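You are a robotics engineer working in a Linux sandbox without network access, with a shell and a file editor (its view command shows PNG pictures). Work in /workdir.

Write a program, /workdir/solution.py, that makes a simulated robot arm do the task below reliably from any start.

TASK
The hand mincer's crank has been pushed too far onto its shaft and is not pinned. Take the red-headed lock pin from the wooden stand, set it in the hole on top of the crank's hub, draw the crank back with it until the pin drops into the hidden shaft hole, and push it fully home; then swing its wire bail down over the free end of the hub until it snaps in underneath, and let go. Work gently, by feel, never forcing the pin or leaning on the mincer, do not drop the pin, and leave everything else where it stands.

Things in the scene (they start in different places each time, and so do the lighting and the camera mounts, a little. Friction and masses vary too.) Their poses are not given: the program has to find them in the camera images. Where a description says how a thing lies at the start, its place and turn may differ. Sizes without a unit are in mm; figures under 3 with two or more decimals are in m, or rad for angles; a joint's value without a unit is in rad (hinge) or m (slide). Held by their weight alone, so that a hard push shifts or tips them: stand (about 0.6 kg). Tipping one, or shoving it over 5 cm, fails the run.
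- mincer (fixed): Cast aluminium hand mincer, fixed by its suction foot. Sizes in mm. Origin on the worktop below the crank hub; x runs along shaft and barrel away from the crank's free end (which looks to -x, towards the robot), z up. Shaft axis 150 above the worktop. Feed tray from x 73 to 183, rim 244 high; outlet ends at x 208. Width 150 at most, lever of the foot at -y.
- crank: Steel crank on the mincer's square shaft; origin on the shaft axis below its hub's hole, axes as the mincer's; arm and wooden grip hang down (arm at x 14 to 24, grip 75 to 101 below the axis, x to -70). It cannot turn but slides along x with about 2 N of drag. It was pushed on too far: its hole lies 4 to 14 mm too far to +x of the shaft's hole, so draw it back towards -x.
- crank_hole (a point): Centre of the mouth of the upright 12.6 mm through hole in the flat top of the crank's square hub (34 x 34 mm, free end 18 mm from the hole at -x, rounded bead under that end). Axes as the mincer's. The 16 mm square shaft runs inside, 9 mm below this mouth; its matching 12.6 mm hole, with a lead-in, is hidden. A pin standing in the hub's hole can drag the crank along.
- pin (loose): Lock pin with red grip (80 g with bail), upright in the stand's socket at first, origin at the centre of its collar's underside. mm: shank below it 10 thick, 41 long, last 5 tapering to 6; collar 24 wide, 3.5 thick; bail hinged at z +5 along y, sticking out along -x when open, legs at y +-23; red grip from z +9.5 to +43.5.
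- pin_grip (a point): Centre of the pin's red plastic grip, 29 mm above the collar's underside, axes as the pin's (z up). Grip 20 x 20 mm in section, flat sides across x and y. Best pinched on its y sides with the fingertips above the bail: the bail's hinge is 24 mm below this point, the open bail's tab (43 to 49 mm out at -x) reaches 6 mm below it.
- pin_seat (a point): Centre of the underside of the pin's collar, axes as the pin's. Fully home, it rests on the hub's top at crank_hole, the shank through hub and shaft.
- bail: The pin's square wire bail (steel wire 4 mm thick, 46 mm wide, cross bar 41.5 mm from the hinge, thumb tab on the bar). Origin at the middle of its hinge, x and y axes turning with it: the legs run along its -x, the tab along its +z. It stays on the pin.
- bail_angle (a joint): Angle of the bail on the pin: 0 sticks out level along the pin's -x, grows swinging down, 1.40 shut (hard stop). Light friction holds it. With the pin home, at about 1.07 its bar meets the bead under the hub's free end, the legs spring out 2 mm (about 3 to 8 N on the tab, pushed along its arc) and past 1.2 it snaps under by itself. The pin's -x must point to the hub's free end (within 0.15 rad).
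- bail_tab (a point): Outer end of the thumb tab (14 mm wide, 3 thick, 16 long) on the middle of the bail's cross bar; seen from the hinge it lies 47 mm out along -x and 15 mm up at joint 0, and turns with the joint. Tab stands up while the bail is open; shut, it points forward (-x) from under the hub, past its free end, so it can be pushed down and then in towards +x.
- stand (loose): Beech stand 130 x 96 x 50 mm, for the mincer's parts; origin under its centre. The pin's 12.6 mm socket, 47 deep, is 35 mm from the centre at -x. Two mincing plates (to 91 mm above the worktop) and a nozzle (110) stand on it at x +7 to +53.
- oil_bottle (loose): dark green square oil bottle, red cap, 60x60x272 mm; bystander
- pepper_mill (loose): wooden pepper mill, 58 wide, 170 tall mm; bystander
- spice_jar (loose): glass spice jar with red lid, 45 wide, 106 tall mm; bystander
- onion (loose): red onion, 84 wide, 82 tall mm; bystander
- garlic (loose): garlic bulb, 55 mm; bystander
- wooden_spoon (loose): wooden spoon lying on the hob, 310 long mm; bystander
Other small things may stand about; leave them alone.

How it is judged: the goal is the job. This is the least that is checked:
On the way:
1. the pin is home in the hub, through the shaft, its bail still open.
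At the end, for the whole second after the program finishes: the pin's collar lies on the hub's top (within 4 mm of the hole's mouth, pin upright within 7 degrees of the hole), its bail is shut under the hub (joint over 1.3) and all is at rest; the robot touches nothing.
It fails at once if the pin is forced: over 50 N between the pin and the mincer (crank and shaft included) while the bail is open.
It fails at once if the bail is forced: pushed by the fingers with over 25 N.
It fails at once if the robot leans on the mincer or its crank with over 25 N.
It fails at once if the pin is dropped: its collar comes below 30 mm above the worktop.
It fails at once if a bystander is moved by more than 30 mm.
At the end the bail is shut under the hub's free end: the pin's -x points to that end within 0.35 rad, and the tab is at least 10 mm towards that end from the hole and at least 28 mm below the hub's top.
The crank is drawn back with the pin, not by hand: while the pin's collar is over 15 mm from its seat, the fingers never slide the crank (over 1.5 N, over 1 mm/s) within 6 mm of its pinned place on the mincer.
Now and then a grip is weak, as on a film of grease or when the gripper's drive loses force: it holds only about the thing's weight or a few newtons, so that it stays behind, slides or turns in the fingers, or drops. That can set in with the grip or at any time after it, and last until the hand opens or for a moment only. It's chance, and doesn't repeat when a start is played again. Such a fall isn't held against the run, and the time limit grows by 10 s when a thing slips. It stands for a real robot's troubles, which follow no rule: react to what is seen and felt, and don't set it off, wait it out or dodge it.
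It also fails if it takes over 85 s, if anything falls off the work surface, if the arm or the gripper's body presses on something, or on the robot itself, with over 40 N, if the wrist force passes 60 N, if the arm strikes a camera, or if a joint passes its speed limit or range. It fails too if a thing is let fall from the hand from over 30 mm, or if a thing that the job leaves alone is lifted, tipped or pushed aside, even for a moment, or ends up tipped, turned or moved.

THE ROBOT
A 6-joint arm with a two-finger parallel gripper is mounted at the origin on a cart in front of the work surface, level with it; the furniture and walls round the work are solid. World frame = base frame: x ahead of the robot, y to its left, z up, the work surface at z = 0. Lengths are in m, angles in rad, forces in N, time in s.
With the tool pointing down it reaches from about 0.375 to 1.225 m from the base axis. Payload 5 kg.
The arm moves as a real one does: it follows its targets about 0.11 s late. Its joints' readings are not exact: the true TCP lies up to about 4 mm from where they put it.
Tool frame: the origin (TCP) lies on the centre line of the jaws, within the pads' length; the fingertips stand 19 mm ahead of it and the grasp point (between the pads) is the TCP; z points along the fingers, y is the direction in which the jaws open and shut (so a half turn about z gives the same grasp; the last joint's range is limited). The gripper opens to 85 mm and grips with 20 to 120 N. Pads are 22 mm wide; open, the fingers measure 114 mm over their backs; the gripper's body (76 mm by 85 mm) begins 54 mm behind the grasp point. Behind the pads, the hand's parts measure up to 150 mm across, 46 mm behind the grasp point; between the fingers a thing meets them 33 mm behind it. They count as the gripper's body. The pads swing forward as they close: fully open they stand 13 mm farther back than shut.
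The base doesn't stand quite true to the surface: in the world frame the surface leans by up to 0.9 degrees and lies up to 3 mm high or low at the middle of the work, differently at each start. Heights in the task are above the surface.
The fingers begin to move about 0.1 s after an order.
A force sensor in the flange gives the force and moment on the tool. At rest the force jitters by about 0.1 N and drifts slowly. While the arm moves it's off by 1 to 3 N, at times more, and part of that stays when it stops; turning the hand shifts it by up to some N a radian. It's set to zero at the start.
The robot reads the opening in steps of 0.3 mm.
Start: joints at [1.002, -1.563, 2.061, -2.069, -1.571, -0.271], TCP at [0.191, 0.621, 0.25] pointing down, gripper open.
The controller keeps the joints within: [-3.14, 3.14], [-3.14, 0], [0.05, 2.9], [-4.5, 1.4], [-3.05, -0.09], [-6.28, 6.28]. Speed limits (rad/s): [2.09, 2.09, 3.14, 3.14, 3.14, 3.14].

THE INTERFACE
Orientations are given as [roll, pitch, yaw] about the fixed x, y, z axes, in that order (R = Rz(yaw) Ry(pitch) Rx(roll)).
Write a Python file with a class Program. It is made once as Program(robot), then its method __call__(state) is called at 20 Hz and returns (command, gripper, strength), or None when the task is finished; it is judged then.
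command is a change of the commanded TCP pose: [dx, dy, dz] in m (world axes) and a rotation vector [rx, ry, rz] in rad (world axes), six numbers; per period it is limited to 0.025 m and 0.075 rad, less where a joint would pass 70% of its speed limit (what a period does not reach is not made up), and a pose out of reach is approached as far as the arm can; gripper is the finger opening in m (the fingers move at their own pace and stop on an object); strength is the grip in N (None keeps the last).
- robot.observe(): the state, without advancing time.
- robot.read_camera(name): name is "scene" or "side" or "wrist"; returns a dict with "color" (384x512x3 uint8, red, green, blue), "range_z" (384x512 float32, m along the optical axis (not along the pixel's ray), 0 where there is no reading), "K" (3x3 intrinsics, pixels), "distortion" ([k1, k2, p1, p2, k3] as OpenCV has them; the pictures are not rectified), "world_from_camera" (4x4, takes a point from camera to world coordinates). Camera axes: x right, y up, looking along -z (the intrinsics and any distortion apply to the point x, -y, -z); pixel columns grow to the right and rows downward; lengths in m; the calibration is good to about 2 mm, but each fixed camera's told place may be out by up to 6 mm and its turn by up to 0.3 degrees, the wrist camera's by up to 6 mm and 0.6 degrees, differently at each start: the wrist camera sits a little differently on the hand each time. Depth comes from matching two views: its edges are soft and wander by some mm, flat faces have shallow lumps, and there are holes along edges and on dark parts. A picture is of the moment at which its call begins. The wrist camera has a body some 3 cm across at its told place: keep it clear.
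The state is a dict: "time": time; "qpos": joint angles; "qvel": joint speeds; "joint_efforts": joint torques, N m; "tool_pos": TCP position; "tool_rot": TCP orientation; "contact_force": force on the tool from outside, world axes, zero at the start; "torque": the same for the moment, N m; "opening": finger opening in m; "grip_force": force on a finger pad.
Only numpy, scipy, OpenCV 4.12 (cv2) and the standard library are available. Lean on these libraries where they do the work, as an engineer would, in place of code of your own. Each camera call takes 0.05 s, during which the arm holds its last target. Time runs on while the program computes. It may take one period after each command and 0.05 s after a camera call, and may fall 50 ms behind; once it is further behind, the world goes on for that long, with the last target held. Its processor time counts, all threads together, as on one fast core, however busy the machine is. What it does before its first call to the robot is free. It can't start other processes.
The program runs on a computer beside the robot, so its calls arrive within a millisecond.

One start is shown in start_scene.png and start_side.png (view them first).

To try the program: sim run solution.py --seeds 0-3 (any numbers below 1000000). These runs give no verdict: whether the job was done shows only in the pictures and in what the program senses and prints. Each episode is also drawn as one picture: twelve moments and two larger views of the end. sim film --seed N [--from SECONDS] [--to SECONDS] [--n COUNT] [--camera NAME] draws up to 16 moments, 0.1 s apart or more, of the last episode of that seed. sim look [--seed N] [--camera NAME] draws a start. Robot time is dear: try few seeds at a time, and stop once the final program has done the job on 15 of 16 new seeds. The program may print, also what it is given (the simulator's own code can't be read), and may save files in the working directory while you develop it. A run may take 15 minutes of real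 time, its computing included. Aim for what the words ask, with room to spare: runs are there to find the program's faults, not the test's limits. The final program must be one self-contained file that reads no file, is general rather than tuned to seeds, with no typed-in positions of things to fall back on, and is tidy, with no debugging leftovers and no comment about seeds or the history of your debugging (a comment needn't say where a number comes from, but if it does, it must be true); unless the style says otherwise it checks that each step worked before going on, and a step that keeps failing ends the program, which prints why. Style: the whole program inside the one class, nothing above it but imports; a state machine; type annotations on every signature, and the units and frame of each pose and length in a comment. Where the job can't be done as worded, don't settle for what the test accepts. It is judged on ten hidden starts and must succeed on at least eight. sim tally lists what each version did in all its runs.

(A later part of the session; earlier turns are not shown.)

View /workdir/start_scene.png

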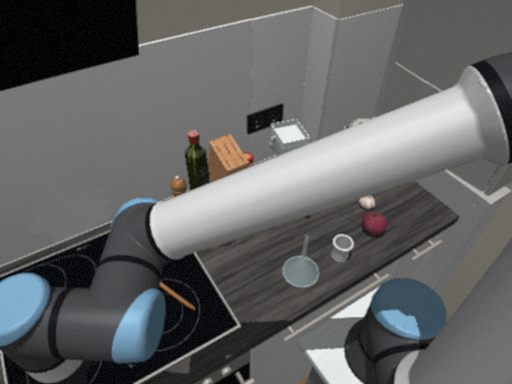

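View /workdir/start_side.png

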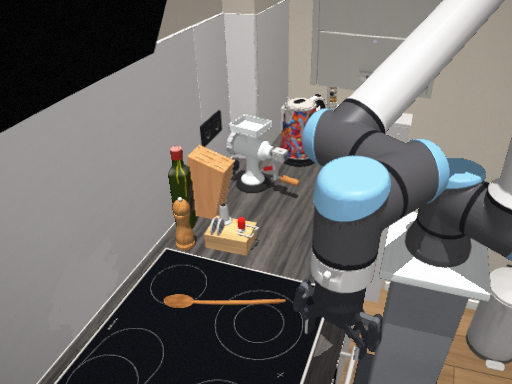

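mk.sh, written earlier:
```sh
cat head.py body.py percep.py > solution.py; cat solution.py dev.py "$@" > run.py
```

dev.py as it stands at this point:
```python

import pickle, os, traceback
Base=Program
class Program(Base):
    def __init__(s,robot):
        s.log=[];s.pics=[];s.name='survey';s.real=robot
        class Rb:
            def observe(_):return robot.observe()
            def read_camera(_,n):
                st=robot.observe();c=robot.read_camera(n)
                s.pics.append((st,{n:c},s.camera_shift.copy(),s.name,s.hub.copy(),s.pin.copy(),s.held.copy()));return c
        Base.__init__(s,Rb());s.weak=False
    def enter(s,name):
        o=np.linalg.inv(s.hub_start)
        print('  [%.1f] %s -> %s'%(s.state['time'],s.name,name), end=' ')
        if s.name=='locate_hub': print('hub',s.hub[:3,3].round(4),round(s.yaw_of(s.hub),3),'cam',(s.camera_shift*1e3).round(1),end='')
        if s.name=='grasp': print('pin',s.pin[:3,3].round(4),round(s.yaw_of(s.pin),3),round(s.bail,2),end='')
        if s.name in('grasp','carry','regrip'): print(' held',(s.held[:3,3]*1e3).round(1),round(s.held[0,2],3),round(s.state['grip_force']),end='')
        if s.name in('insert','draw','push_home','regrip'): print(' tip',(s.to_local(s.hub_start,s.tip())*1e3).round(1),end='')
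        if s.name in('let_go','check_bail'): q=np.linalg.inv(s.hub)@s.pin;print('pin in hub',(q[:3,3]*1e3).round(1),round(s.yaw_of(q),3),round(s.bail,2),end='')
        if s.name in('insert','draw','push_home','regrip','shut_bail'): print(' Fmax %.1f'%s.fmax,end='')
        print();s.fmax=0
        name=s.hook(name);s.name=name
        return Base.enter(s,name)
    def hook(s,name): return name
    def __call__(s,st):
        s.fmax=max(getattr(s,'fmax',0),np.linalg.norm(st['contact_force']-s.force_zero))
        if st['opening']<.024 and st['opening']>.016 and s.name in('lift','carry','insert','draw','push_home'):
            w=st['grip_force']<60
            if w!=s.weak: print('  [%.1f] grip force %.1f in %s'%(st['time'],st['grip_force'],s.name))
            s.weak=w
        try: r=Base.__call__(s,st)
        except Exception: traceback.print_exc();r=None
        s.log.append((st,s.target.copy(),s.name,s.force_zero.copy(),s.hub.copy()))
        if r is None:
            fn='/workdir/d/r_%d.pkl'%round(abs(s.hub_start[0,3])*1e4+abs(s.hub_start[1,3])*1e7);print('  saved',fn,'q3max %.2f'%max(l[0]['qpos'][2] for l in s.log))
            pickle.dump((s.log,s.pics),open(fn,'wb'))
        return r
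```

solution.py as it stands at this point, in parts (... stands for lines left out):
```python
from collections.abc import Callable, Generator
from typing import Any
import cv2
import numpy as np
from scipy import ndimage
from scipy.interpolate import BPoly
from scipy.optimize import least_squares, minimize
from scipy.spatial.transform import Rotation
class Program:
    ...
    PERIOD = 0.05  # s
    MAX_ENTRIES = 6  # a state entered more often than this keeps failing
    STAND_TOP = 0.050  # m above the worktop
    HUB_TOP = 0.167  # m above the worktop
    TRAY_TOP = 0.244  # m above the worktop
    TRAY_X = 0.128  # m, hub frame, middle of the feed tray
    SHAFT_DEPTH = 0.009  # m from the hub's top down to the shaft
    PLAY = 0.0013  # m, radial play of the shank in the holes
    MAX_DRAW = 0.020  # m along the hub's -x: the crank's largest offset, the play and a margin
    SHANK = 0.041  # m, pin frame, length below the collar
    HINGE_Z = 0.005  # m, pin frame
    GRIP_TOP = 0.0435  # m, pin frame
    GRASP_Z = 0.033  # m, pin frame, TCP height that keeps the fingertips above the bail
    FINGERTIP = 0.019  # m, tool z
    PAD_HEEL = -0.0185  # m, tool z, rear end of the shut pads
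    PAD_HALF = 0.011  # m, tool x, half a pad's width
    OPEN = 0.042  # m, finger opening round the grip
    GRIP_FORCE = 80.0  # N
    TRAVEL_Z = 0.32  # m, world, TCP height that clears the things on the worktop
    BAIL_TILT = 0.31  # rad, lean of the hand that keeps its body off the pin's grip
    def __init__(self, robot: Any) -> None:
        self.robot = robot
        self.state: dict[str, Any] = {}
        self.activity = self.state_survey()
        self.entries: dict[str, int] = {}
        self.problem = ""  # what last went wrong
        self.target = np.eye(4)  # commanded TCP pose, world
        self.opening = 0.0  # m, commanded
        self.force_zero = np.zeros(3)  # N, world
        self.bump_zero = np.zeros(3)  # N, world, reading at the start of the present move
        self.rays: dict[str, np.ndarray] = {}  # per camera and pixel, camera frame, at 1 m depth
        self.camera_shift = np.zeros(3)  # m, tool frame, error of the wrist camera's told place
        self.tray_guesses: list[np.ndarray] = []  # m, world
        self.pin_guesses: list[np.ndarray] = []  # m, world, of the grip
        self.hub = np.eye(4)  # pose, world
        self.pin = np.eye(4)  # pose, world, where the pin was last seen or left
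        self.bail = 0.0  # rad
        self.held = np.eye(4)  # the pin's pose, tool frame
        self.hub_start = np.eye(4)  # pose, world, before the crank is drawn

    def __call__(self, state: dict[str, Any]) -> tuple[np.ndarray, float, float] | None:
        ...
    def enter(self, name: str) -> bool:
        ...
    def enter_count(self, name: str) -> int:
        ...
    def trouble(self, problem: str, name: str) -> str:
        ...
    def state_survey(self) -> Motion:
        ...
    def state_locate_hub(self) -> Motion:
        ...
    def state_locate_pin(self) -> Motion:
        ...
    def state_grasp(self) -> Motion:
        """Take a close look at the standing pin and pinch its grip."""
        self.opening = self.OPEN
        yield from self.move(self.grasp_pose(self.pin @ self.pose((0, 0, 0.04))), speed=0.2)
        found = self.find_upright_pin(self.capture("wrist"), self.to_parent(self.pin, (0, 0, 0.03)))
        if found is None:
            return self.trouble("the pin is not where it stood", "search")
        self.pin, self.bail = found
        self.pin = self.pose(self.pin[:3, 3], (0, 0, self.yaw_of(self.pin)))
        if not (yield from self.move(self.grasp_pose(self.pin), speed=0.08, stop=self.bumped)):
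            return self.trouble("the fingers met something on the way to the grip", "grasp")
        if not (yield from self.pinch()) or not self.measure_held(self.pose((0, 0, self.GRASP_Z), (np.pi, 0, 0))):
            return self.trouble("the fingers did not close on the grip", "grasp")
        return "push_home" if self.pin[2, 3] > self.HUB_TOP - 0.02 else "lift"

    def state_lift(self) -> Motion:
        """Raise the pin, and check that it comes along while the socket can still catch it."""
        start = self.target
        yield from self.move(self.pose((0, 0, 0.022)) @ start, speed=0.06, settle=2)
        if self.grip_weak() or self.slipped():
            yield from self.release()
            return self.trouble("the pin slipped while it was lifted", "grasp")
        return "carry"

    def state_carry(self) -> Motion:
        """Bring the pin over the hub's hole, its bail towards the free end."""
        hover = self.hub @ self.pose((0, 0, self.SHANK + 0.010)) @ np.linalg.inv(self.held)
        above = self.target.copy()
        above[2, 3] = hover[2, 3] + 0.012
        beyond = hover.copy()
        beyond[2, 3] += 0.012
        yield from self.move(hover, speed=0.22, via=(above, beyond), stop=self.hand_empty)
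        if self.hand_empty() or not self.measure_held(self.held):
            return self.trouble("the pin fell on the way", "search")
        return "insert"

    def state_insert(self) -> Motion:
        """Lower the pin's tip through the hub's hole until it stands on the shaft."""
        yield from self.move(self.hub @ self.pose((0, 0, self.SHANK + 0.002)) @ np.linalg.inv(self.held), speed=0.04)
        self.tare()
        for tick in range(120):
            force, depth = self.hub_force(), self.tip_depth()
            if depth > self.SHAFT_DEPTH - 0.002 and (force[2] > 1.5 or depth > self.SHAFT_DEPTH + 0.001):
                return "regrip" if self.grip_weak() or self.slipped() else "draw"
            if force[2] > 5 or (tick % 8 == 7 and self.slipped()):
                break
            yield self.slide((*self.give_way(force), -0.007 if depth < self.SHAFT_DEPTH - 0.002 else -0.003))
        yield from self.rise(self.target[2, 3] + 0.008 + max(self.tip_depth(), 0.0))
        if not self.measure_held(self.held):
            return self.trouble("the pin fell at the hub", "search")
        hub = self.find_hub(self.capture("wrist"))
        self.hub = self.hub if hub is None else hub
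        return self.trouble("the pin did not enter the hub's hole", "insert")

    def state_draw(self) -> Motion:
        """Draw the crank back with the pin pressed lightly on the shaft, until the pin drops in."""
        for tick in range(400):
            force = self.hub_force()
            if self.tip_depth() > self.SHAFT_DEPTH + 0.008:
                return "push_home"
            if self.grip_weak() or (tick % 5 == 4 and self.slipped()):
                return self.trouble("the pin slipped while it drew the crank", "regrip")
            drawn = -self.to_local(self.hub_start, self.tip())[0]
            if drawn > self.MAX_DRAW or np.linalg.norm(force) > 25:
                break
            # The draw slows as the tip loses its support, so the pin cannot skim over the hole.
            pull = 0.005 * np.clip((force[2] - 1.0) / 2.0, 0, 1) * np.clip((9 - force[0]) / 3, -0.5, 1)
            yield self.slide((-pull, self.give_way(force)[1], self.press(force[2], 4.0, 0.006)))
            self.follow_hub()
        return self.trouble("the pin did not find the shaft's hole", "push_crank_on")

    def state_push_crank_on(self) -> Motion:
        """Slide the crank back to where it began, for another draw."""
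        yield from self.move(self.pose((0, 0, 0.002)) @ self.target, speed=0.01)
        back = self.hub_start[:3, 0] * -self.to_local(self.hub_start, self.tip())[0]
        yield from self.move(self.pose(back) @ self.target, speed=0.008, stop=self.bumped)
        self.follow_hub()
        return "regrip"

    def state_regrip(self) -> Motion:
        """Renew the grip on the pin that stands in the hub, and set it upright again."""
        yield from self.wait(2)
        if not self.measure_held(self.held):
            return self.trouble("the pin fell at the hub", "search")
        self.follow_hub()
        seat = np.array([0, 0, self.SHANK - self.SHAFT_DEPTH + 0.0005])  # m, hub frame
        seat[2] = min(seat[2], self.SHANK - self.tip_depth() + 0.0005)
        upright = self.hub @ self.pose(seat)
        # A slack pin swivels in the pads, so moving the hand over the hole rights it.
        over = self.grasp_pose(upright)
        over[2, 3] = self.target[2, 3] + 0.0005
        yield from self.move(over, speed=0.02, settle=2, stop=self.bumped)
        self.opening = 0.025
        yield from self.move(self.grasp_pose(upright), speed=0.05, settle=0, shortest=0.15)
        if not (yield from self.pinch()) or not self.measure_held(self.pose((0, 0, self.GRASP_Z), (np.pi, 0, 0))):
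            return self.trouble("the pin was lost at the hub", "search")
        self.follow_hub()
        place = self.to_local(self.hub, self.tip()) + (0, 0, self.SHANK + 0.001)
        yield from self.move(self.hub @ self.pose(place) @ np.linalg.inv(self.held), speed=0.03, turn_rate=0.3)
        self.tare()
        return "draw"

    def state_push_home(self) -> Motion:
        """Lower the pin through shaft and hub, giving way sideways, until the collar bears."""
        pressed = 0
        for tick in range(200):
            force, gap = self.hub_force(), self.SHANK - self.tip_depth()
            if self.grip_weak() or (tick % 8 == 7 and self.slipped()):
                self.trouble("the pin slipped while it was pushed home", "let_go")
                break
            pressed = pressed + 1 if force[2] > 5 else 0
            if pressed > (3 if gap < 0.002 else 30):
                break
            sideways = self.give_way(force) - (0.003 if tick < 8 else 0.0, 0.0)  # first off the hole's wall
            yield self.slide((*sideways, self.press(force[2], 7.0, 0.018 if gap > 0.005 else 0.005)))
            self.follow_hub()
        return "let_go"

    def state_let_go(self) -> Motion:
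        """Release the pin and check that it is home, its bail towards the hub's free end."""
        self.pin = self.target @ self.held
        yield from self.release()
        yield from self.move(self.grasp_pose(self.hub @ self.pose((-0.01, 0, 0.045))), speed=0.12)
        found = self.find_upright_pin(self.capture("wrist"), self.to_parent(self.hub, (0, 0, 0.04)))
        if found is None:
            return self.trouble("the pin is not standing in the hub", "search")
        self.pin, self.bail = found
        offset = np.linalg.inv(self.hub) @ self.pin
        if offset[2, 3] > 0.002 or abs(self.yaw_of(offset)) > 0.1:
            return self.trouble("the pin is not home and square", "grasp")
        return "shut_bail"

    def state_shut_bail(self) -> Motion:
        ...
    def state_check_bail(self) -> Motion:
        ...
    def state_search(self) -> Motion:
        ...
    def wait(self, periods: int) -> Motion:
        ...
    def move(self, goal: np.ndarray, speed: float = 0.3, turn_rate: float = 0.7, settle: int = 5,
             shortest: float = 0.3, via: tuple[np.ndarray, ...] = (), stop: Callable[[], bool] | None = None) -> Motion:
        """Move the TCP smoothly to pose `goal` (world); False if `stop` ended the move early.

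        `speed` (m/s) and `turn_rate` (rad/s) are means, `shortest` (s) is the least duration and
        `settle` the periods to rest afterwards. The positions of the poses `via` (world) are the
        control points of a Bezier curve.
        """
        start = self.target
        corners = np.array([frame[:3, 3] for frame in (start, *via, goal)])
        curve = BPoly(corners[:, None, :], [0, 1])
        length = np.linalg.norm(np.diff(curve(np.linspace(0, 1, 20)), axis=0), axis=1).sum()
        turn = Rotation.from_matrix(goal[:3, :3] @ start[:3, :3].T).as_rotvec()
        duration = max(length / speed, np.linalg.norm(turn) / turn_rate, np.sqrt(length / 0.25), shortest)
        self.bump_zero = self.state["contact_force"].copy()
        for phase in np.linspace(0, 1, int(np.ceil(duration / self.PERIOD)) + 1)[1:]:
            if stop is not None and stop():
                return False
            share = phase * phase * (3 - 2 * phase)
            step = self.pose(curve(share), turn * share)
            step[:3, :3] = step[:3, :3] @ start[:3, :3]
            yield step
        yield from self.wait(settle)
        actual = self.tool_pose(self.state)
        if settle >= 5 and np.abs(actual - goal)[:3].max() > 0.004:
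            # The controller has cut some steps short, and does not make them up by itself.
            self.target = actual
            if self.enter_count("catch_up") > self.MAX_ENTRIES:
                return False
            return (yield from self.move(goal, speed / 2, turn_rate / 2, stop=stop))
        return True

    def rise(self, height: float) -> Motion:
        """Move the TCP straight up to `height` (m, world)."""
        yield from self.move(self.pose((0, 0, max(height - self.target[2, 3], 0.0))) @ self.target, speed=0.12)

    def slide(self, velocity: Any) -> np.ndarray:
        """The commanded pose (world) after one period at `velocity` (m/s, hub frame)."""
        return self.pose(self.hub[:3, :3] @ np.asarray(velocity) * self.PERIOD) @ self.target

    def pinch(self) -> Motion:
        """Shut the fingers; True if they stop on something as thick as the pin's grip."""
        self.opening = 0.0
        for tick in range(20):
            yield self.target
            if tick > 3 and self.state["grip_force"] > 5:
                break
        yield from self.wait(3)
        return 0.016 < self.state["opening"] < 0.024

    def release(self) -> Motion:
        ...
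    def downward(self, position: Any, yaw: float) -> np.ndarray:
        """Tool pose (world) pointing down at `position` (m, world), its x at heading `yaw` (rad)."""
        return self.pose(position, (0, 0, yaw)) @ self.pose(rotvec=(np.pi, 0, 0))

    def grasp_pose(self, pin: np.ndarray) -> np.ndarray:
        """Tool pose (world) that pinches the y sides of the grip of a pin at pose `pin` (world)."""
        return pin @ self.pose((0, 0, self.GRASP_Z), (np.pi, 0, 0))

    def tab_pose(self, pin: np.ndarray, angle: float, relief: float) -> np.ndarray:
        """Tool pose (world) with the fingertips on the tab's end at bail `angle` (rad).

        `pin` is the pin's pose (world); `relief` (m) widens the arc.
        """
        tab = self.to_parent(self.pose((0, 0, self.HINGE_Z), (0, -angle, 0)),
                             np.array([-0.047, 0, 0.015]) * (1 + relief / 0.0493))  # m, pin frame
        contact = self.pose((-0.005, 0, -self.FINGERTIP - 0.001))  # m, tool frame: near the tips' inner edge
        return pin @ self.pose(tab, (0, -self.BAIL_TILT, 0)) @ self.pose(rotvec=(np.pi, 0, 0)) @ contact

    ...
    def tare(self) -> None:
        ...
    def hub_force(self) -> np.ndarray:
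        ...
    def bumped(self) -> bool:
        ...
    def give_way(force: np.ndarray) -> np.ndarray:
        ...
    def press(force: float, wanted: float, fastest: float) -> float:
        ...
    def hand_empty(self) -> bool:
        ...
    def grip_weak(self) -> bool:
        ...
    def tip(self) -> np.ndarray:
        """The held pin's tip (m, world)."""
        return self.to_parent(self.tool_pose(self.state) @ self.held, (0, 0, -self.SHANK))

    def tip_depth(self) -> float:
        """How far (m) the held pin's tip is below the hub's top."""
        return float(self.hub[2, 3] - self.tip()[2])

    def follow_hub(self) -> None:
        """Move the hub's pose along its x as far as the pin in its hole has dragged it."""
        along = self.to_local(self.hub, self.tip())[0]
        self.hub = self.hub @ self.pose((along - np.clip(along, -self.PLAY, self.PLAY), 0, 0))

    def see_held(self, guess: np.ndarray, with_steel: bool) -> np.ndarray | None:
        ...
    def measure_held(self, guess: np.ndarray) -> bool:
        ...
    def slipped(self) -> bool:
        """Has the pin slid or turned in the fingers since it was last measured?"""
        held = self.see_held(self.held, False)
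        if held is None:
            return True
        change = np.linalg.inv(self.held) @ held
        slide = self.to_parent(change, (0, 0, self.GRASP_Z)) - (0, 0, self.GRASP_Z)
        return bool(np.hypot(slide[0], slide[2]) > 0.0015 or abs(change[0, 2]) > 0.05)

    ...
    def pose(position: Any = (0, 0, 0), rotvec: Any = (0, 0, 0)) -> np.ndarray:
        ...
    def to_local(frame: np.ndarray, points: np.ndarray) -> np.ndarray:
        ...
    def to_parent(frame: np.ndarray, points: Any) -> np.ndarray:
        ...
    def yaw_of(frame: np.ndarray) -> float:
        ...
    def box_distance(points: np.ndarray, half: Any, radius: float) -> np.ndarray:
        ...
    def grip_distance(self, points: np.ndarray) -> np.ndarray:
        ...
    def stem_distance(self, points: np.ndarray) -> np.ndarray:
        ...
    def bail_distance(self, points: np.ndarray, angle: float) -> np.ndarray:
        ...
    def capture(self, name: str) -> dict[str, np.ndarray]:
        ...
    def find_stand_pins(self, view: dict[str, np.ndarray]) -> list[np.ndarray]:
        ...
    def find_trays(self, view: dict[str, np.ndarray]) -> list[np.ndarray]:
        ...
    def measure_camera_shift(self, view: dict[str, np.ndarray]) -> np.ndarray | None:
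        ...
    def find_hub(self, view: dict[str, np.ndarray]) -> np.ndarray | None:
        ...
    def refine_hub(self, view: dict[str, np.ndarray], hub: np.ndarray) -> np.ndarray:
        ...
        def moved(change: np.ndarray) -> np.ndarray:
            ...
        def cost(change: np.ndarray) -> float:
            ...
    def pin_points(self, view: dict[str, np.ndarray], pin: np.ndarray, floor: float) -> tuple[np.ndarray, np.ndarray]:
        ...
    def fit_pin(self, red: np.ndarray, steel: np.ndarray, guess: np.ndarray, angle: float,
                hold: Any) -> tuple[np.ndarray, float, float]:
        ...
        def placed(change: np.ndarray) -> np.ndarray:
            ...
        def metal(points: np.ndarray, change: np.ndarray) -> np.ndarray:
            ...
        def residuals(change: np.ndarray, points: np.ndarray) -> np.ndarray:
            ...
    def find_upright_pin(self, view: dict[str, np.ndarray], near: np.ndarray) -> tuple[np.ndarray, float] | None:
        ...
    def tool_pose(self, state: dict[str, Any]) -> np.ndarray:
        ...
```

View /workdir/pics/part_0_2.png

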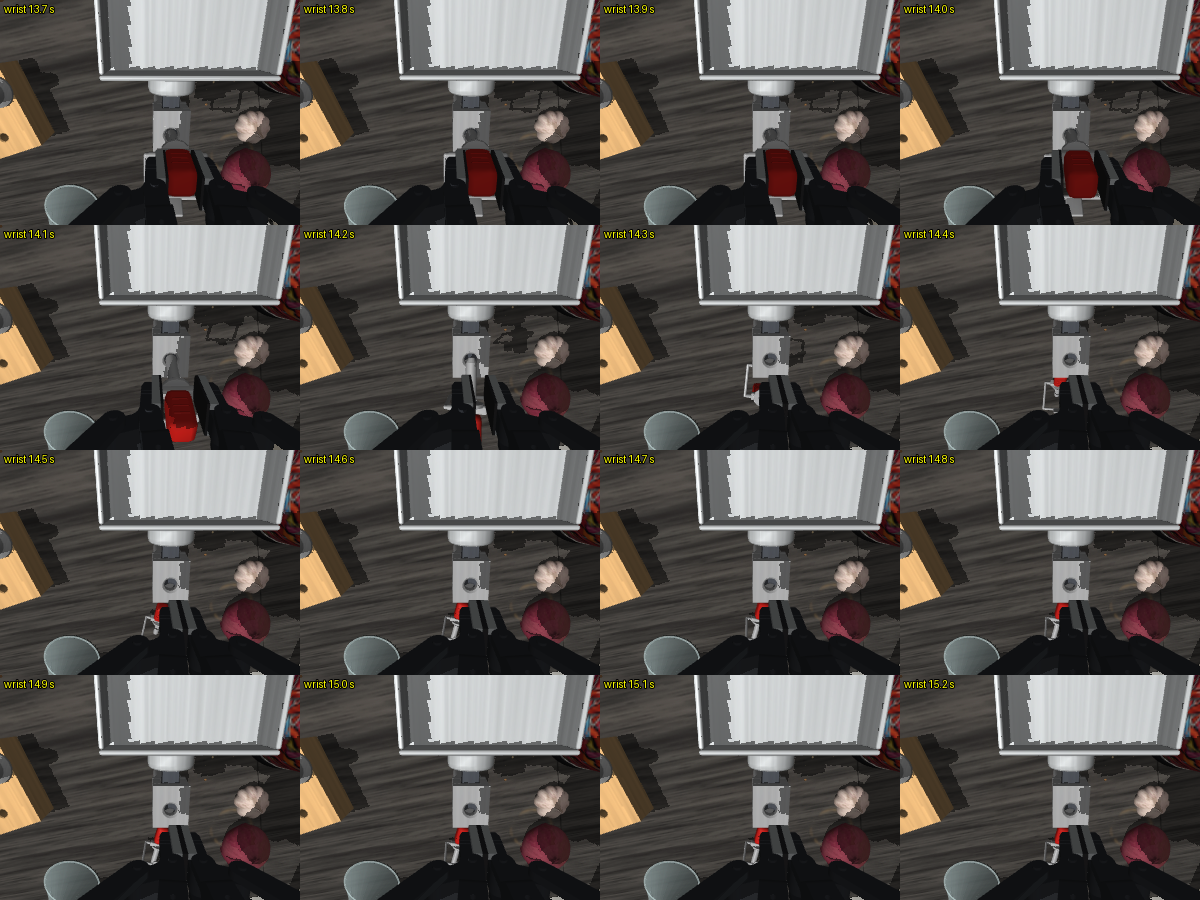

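```bash
cd /workdir; python3 - <<'E'
s=open('body.py').read()
a=s.index('    def state_lift(');b=s.index('    def state_let_go(')
s=s[:a]+'''    def state_lift(self) -> Motion:
        """Raise the pin, and check that it comes along while the socket can still catch it."""
        yield from self.move(self.pose((0, 0, 0.024)) @ self.target, speed=0.06, settle=2)
        if not (self.slipped() or self.grip_weak()):
            return "carry"
        gap = (self.target @ self.held)[2, 3] - self.pin[2, 3]
        yield from self.move(self.pose((0, 0, 0.001 - max(gap, 0.001))) @ self.target, speed=0.05, stop=self.bumped)
        yield from self.release()
        return self.trouble("the grip was weak when the pin was lifted", "grasp")

    def state_carry(self) -> Motion:
        """Bring the pin over the hub's hole, its bail towards the free end."""
        hover = self.hold_at(self.hub @ self.pose((0, 0, self.SHANK + 0.030)))
        above = self.target.copy()
        above[2, 3] = hover[2, 3]
        yield from self.move(hover, speed=0.2, via=(above, above), stop=self.hand_empty)
        if self.hand_empty() or not self.measure_held(self.held):
            return self.trouble("the pin fell on the way", "search")
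        return "insert"

    def state_insert(self) -> Motion:
        """Lower the pin's tip through the hub's hole until it stands on the shaft."""
        self.twist = 0.0
        for height in (0.008, 0.002):  # m, of the tip above the hub
            yield from self.move(self.hold_at(self.hub @ self.pose((0, 0, self.SHANK + height))),
                                 speed=0.05, settle=3, stop=self.bumped)
            if height > 0.005 and not self.measure_held(self.held):
                return self.trouble("the pin fell at the hub", "search")
        self.tare()
        slack = False
        for tick in range(120):
            force, inside = self.hub_force(), self.tip_depth() > self.SHAFT_DEPTH - 0.002
            landed = inside and (force[2] > 1.5 or self.tip_depth() > self.SHAFT_DEPTH + 0.001)
            if (landed or tick % 8 == 7) and self.slipped():
                slack = True
            elif landed:
                return "turn_jaws" if slack else "draw"
            if force[2] > 6 or self.hand_empty():
                break
            yield self.slide((*self.give_way(force), -0.003 if inside else -0.007))
        yield from self.rise(self.target[2, 3] + 0.020 + max(self.tip_depth(), 0.0))
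        if not self.measure_held(self.held):
            return self.trouble("the pin fell at the hub", "search")
        hub = self.find_hub(self.capture("wrist"))
        self.hub = self.hub if hub is None else hub
        return self.trouble("the pin did not enter the hub's hole", "insert")

    def state_draw(self) -> Motion:
        """Draw the crank back with the pin pressed lightly on the shaft, until the pin drops in."""
        for tick in range(400):
            force = self.hub_force()
            dropped = self.tip_depth() > self.SHAFT_DEPTH + 0.009
            slipped = (dropped or tick % 5 == 4) and self.slipped()
            if self.hand_empty():
                return self.trouble("the pin fell at the hub", "search")
            if dropped and not slipped:
                return "push_home"
            if self.lean() > 0.08 or (self.twist == 0 and (slipped or self.grip_weak())):
                return self.trouble("the grip is too weak to draw the crank by friction", "turn_jaws")
            drawn = -self.to_local(self.hub_start, self.tip())[0]
            if drawn > self.MAX_DRAW or np.linalg.norm(force) > 20:
                break
            # The draw slows as the tip loses its support, so the pin cannot skim over the hole.
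            pull = 0.005 * np.clip((force[2] - 1.0) / 2.0, 0, 1) * np.clip((9 - force[0]) / 3, -0.5, 1)
            yield self.slide((-pull, self.give_way(force)[1], self.press(force[2], 4.0, 0.006)))
            self.follow_hub()
        return self.trouble("the pin did not find the shaft's hole", "push_crank_on")

    def state_turn_jaws(self) -> Motion:
        """Right the pin and give it a quarter turn, so that a pad's face pulls it and friction need not.

        The grip cannot be renewed here: let go of, a pin that only stands on the shaft topples.
        """
        self.twist = np.pi / 2
        if not (yield from self.stand_pin()):
            return self.trouble("the pin fell at the hub", "search")
        return "draw"

    def state_push_crank_on(self) -> Motion:
        """Slide the crank back to where it began, for another draw."""
        yield from self.move(self.pose((0, 0, 0.001)) @ self.target)
        back = self.hub_start[:3, 0] * (self.PLAY - self.to_local(self.hub_start, self.tip())[0])
        yield from self.move(self.pose(back) @ self.target, speed=0.008, stop=self.bumped)
        return "turn_jaws"

    def state_push_home(self) -> Motion:
        """Lower the pin through shaft and hub, giving way sideways, until the collar bears."""
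        self.twist = 0.0
        if self.lean() > 0.04 or abs(self.yaw_of(np.linalg.inv(self.hub) @ self.target @ self.held)) > 0.05:
            yield from self.stand_pin()
        pressed = 0
        for tick in range(200):
            if tick % 8 == 7 and self.slipped() and self.lean() > 0.06:
                break
            force, gap = self.hub_force(), self.SHANK - self.tip_depth()
            pressed = pressed + 1 if force[2] > 5 else 0
            if pressed > (3 if gap < 0.002 else 30):
                break
            sideways = self.give_way(force) - (0.003 if tick < 8 else 0.0, 0.0)  # first off the hole's wall
            yield self.slide((*sideways, self.press(force[2], 7.0, 0.018 if gap > 0.005 else 0.005)))
            self.follow_hub()
        if self.tip_depth() < self.SHAFT_DEPTH + 0.012:
            return self.trouble("the pin sticks at the mouth of the shaft's hole", "turn_jaws")
        return "let_go"

'''+s[b:]
s=s.replace('''    def pinch(''','''    def stand_pin(self) -> Motion:
        """Turn the pin about its tip in the hub until it is upright at `twist`; False if it is gone."""
        yield from self.move(self.pose((0, 0, 0.0005)) @ self.target, settle=1, shortest=0.1)
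        for _ in range(2):
            if not self.measure_held(self.held):
                return False
            self.follow_hub()
            x, y, z = self.to_local(self.hub, self.tip())
            upright = self.hub @ self.pose((x, np.clip(y, -self.PLAY, self.PLAY), z + self.SHANK), (0, 0, self.twist))
            tip = self.held @ self.pose((0, 0, -self.SHANK))
            yield from self.move(self.hold_at(upright), speed=0.03, settle=3, shortest=0.1, pivot=tip[:3, 3])
        yield from self.move(self.pose((0, 0, 0.0005)) @ self.target, shortest=0.1)
        self.tare()
        return True

    def pinch(''')
s=s.replace('''    def tab_pose(''','''    def hold_at(self, pin: np.ndarray) -> np.ndarray:
        """Tool pose (world) that puts the held pin at pose `pin` (world)."""
        return pin @ np.linalg.inv(self.held)

    def tab_pose(''')
s=s.replace('''    def follow_hub(''','''    def lean(self) -> float:
        """Angle (rad) of the held pin from upright."""
        return float(np.arccos(min((self.target @ self.held)[2, 2], 1.0)))

    def follow_hub(''')
s=s.replace('''        """Has the pin slid or turned in the fingers since it was last measured?"""''','''        """Has the pin slid or turned in the fingers? If so, its new pose there is taken over."""''')
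s=s.replace('''        return bool(np.hypot(slide[0], slide[2]) > 0.0015 or abs(change[0, 2]) > 0.05)
''','''        moved = bool(np.hypot(slide[0], slide[2]) > 0.0012 or abs(change[0, 2]) > 0.05)
        if moved:
            self.held = held
        return moved
''')
s=s.replace('''via: tuple[np.ndarray, ...] = (), stop: Callable[[], bool] | None = None) -> Motion:''','''via: tuple[np.ndarray, ...] = (), pivot: Any = (0, 0, 0),
             stop: Callable[[], bool] | None = None) -> Motion:''')
s=s.replace('''The positions of the poses `via` (world) are the
        control points of a Bezier curve.''','''The point `pivot` (m, tool frame) runs on a straight
        line, or on a Bezier curve whose control points the poses `via` (world) give.''')
s=s.replace("np.array([frame[:3, 3] for frame in (start","np.array([self.to_parent(frame, pivot) for frame in (start")
s=s.replace('''@ start[:3, :3]
            yield step''','''@ start[:3, :3]
            yield step @ self.pose(-np.asarray(pivot))''')
s=s.replace('''        self.hub_start = np.eye(4)''','''        self.twist = 0.0  # rad about z, wanted turn of the pin in the hub frame
        self.hub_start = np.eye(4)''')
s=s.replace('''        return "push_home" if self.pin''','''        self.tare()
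        return "push_home" if self.pin''')
open('body.py','w').write(s)
E
sed -i "s/'regrip'/'turn_jaws'/g; s/in('lift','carry','insert','draw','push_home')/in('lift','carry','insert','draw','push_home','turn_jaws')/" dev.py; sh mk.sh; time sim run run.py --seeds 2-3
```

```text
seed 2: ran (35.38 s, 0.68 s of it while the program computed)
  peaks (forces smoothed over 0.04 s; joint_speed as a share of its limit): {'wrist_N': 8.59, 'joint_speed': 0.56}
  printed:
      [0.0] survey -> locate_hub 
      [4.4] locate_hub -> locate_pin hub [ 0.5022 -0.1837  0.1634] -0.207 cam [ 4.1 -0.1 -1.2]
      [5.8] locate_pin -> grasp 
      [8.2] grasp -> lift pin [0.4951 0.0631 0.0487] 0.258 0.04 held [ 0.4 -0.8 33.4] -0.026 78
      [8.3] grip force 36.9 in lift
    9.9 s: the grip was weak when the pin was lifted; next: grasp
      [9.9] lift -> grasp 
      [12.0] grasp -> lift pin [0.4953 0.0623 0.0487] 0.243 0.07 held [ 0.3 -0.8 33.4] -0.021 78
      [12.1] grip force 77.9 in lift
      [12.5] lift -> carry 
      [14.7] carry -> insert  held [-0.1 -0.7 33.4] -0.009 78
      [18.2] insert -> draw  tip [ 0.1 -0.  -9.3] Fmax 7.6
      [22.5] draw -> push_home  tip [ -7.7   0.1 -18.1] Fmax 5.1
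      [24.9] push_home -> let_go  tip [ -7.9  -0.1 -41.3] Fmax 9.3
      [25.9] let_go -> shut_bail pin in hub [-0.3 -2.4 -0.1] 0.011 -0.04
      [33.4] shut_bail -> check_bail  Fmax 3.0
      [34.0] check_bail -> done pin in hub [ 0.7 -2.5 -0.8] 0.011 -0.04
    Done: the pin is home and its bail is shut.
      saved /workdir/d/r_1841941.pkl q3max 2.61
seed 3: ran (31.76 s, 0.41 s of it while the program computed)
  peaks (forces smoothed over 0.04 s; joint_speed as a share of its limit): {'wrist_N': 8.7, 'joint_speed': 0.54}
  printed:
      [0.0] survey -> locate_hub 
      [4.0] locate_hub -> locate_pin hub [ 0.5048 -0.1125  0.1628] -0.024 cam [-0.6  0.5  1.6]
      [5.4] locate_pin -> grasp 
      [7.8] grasp -> lift pin [0.4641 0.1752 0.0461] 0.302 0.01 held [ 0.5 -0.4 33.2] -0.022 78
      [8.4] lift -> carry 
      [10.8] carry -> insert  held [ 0.2 -0.2 33.2] -0.011 78
      [14.2] insert -> draw  tip [ 0.1 -0.  -9.3] Fmax 5.9
      [18.8] draw -> push_home  tip [ -7.8  -0.5 -18.3] Fmax 5.2
      [21.2] push_home -> let_go  tip [ -8.2  -0.9 -41.2] Fmax 9.6
      [22.3] let_go -> shut_bail pin in hub [-1.3 -1.3 -0.1] -0.008 0.02
      [29.8] shut_bail -> check_bail  Fmax 3.3
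      [30.3] check_bail -> done pin in hub [-0.1 -1.8 -0.9] -0.008 0.02
    Done: the pin is home and its bail is shut.
      saved /workdir/d/r_1129561.pkl q3max 2.63
seed 2 drawn, picture: /workdir/pics/film_7_2.png
seed 3 drawn, picture: /workdir/pics/film_7_3.png
2 run

real	2m32.115s
user	0m0.055s
sys	0m0.020s
```

```bash
cd /workdir; cat > pl.py <<'E'
import sys
exec(open('h.py').read())
p,log,pics=load(sys.argv[1]);names=sys.argv[2].split(',')
L=[l for l in log if l[2] in names]
t=np.array([l[0]['time'] for l in L]);H=L[-1][4]
F=np.array([(l[0]['contact_force']-l[3])@H[:3,:3] for l in L]);P=p.to_local(H,np.array([l[0]['tool_pos'] for l in L]))*1e3
plot(t,[('F',F),('Pxy',P[:,:2]),('Pz',P[:,2]),('grip',[l[0]['grip_force'] for l in L])],'m2.png')
im=[q[1]['wrist']['color'][...,::-1] for q in pics if q[3] in('let_go','check_bail')]
cv2.imwrite('m.png',cv2.resize(grid([im[-2:]]),None,fx=1.7,fy=1.7,interpolation=cv2.INTER_CUBIC))
E
python3 pl.py d/r_1841941.pkl insert,draw,push_home,let_go,shut_bail; sim film --seed 2 --from 26.5 --to 35 --n 16 --camera wrist
```

View /workdir/m2.png

View /workdir/m.png

View /workdir/pics/film_7_2.png

```text
picture: /workdir/pics/part_1_2.png
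```

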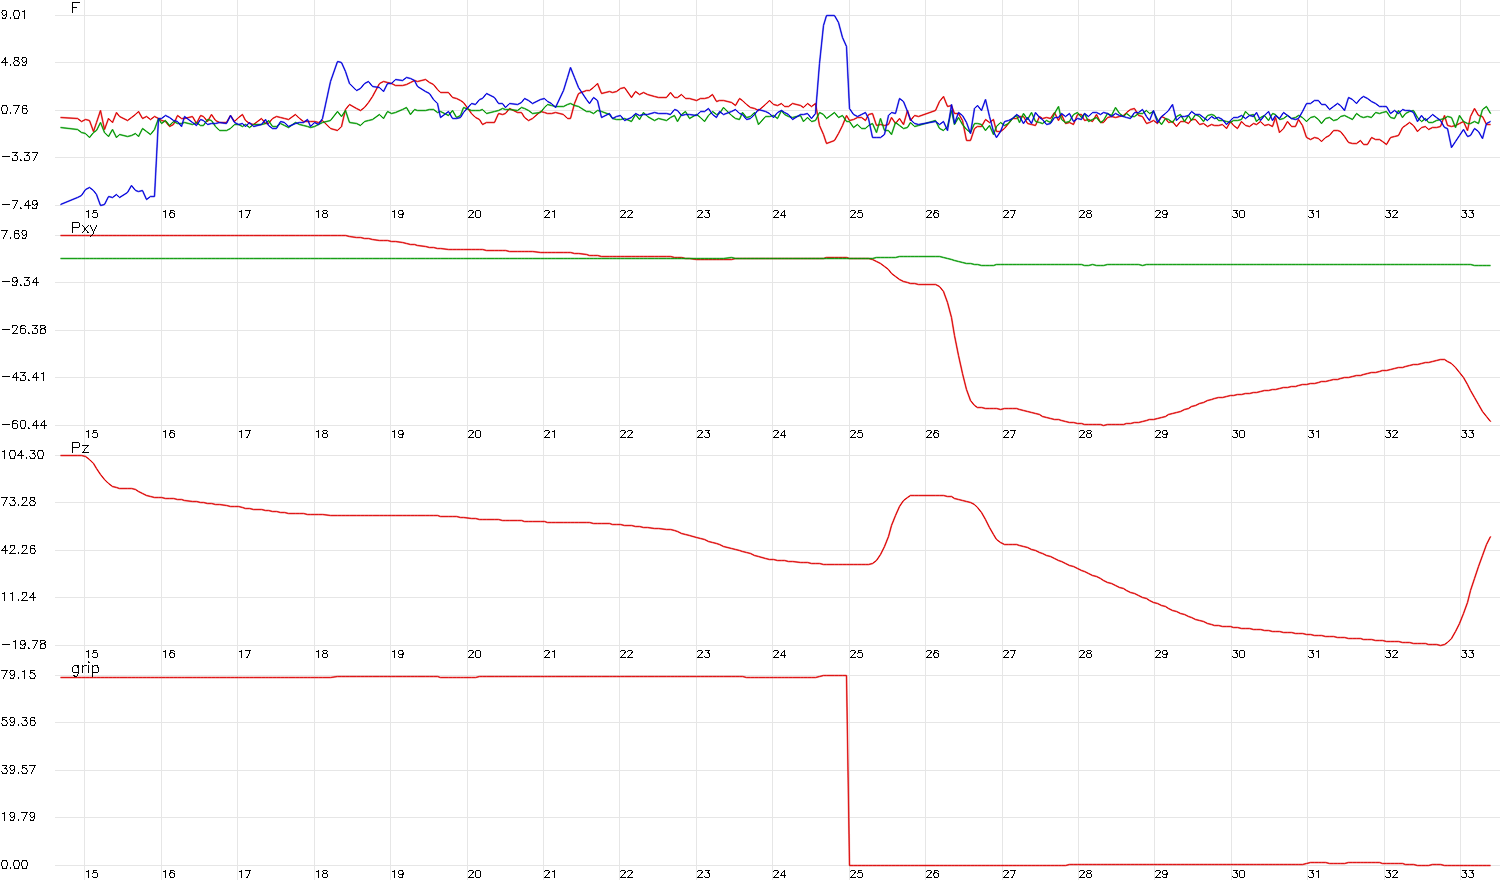

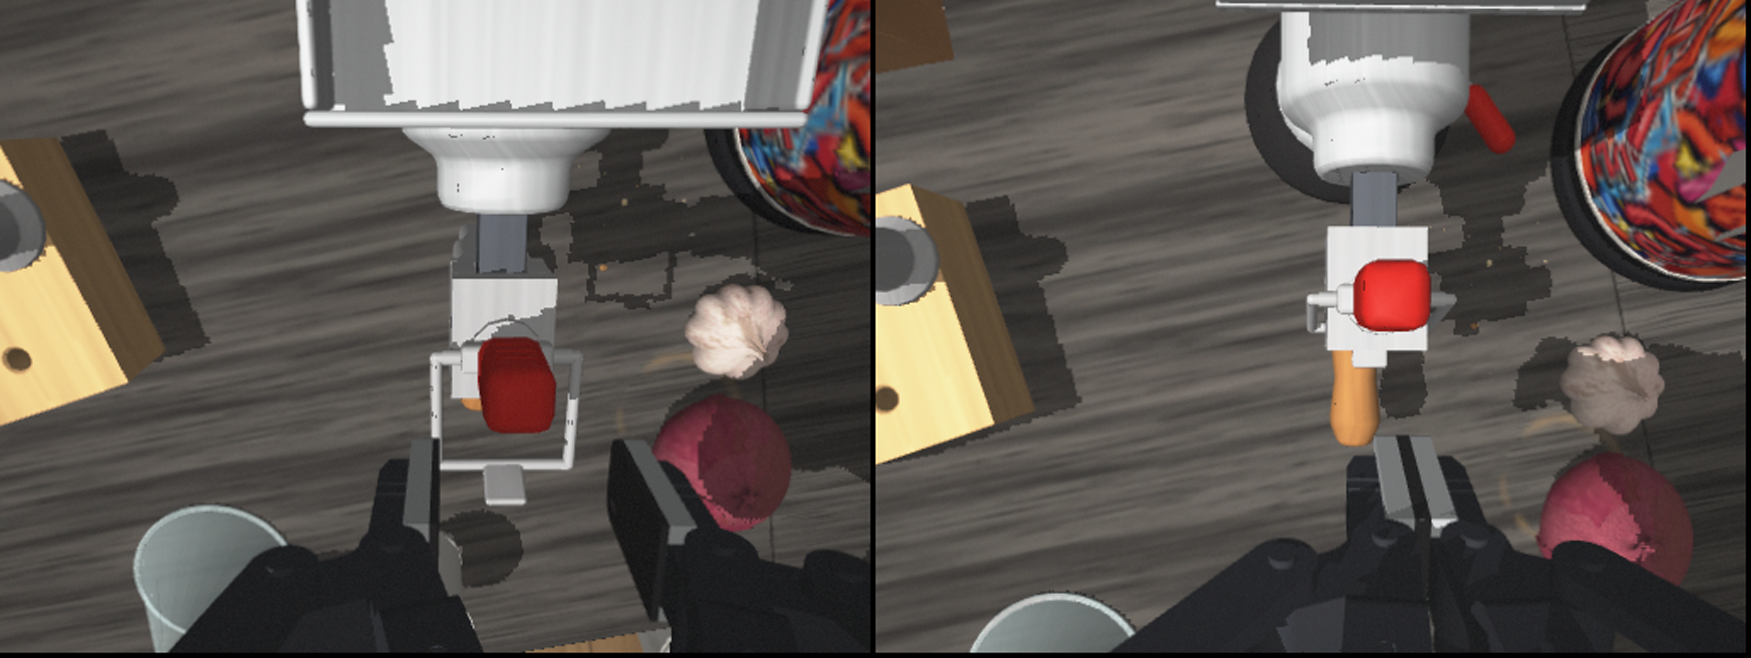

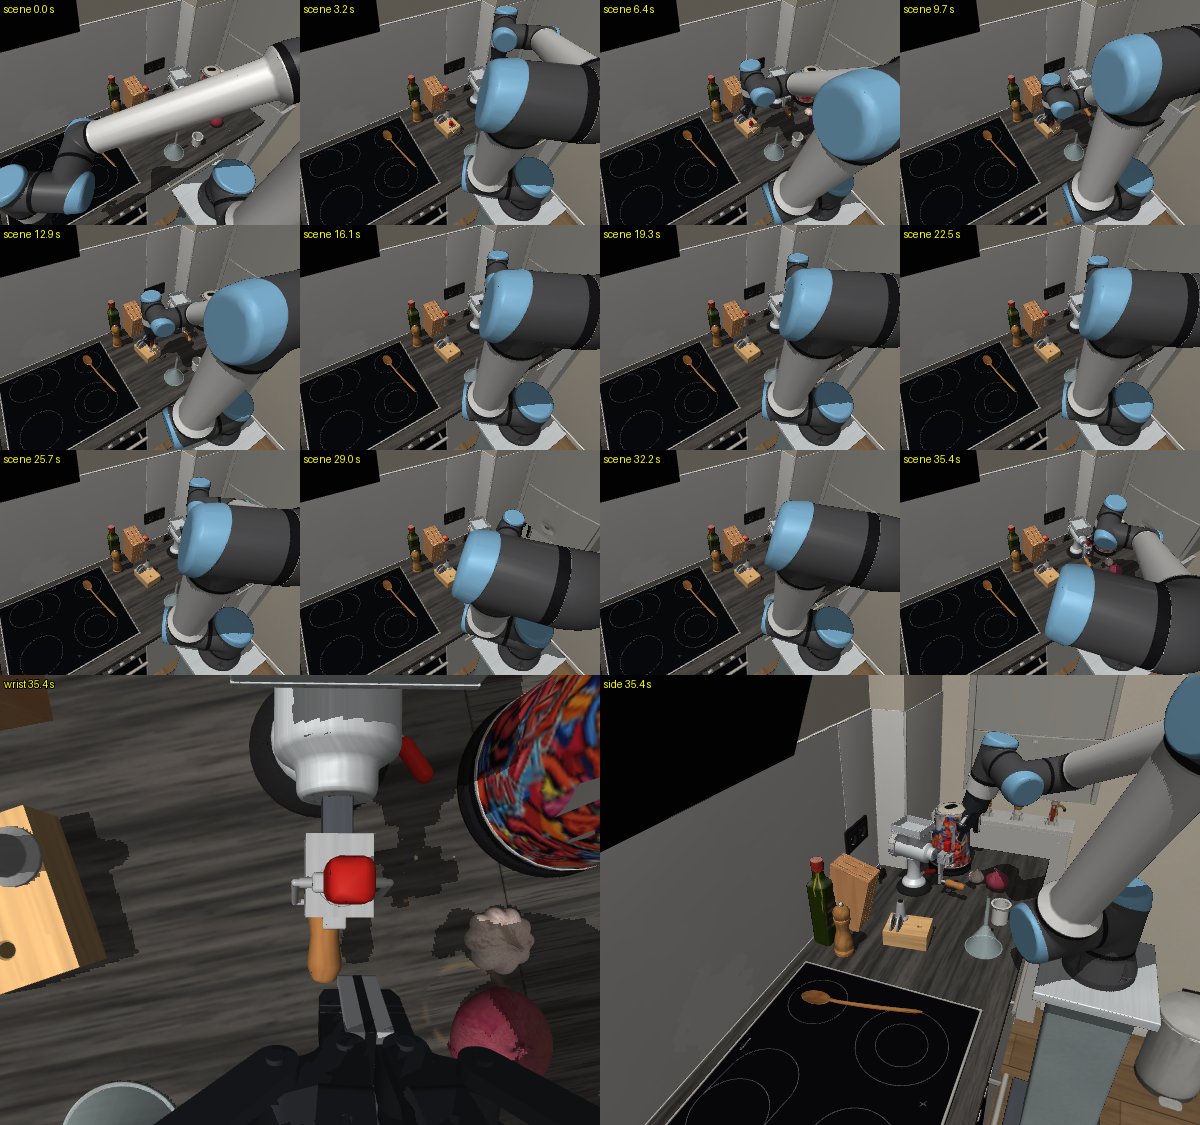

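```bash
cd /workdir; cat > t4.py <<'E'
exec(open('h.py').read())
rows=[]
for fn in ('d/r_1841941.pkl','d/r_1129561.pkl'):
    p,log,pics=load(fn)
    if '184' in fn: print([(round(l[0]['time'],2),round(l[0]['grip_force'],1),round(l[0]['opening']*1e3,1)) for l in log if 7.8<l[0]['time']<9.7])
    for pic in pics:
        if pic[3]=='lift': V(pic);print(p.see_held(p.held,False)[:3,3]*1e3)
    v=V(pics[-1]);red,steel=p.pin_points(v,p.pin,p.hub[2,3]-.06)
    pin,_,_=p.fit_pin(red,steel[:0],p.pin,0,(.1,.1,.1));L=p.to_local(pin,steel)
    out=L[(L[:,2]<-.004)&((L[:,0]<-.019)|(abs(L[:,1])>.02))]
    print([(round(a,2),int((abs(p.bail_distance(out,a))<.0015).sum())) for a in np.arange(1,1.55,.05)])
    C=np.full((len(L),3),255,np.uint8);rows.append([ortho(L,C,-.05,.04,-.06,.02,.0002,(0,2,1),2),ortho(L,C,-.05,.04,-.04,.04,.0002,(0,1,2),2)])
cv2.imwrite('m.png',grid(rows))
p,log,pics=load('d/r_1841684.pkl');cv2.imwrite('m2.png',cv2.resize(grid([[list(q[1].values())[0]['color'][...,::-1] for q in pics[-3:-1]]]),None,fx=1.7,fy=1.7))
E
OMP_NUM_THREADS=1 python3 t4.py
```

View /workdir/m.png

View /workdir/m2.png

```text
[(7.85, 0.0, 41.9), (7.9, 0.0, 36.2), (7.95, 0.0, 28.8), (8.0, 0.1, 21.2), (8.05, 77.8, 18.8), (8.1, 77.9, 18.8), (8.15, 77.9, 18.8), (8.2, 77.9, 18.8), (8.3, 36.9, 19.3), (8.35, 29.1, 19.6), (8.4, 28.1, 19.6), (8.45, 28.0, 19.6), (8.5, 27.9, 19.6), (8.55, 27.9, 19.6), (8.6, 27.9, 19.6), (8.65, 27.9, 19.6), (8.7, 27.9, 19.6), (8.75, 27.9, 19.6), (8.85, 27.9, 19.6), (8.9, 27.9, 19.6), (8.95, 27.9, 19.6), (9.0, 28.0, 19.6), (9.05, 28.0, 19.6), (9.1, 28.0, 19.6), (9.15, 27.9, 19.6), (9.2, 27.9, 19.6), (9.25, 27.9, 19.6), (9.3, 27.9, 19.6), (9.35, 27.9, 19.6), (9.4, 27.9, 19.6), (9.45, 27.9, 19.6), (9.5, 27.9, 19.6), (9.55, 27.9, 19.6), (9.6, 27.9, 19.6), (9.65, 27.9, 19.6)]
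[ 0.2547  1.2655 33.3197]
[ 0.2406 -0.6478 33.5577]
[(np.float64(1.0), 4), (np.float64(1.05), 16), (np.float64(1.1), 43), (np.float64(1.15), 77), (np.float64(1.2), 83), (np.float64(1.25), 86), (np.float64(1.3), 86), (np.float64(1.35), 56), (np.float64(1.4), 2), (np.float64(1.45), 0), (np.float64(1.5), 0)]
[ 0.3398  0.1511 33.4756]
[(np.float64(1.0), 2), (np.float64(1.05), 20), (np.float64(1.1), 46), (np.float64(1.15), 97), (np.float64(1.2), 117), (np.float64(1.25), 123), (np.float64(1.3), 122), (np.float64(1.35), 108), (np.float64(1.4), 13), (np.float64(1.45), 0), (np.float64(1.5), 0)]
```

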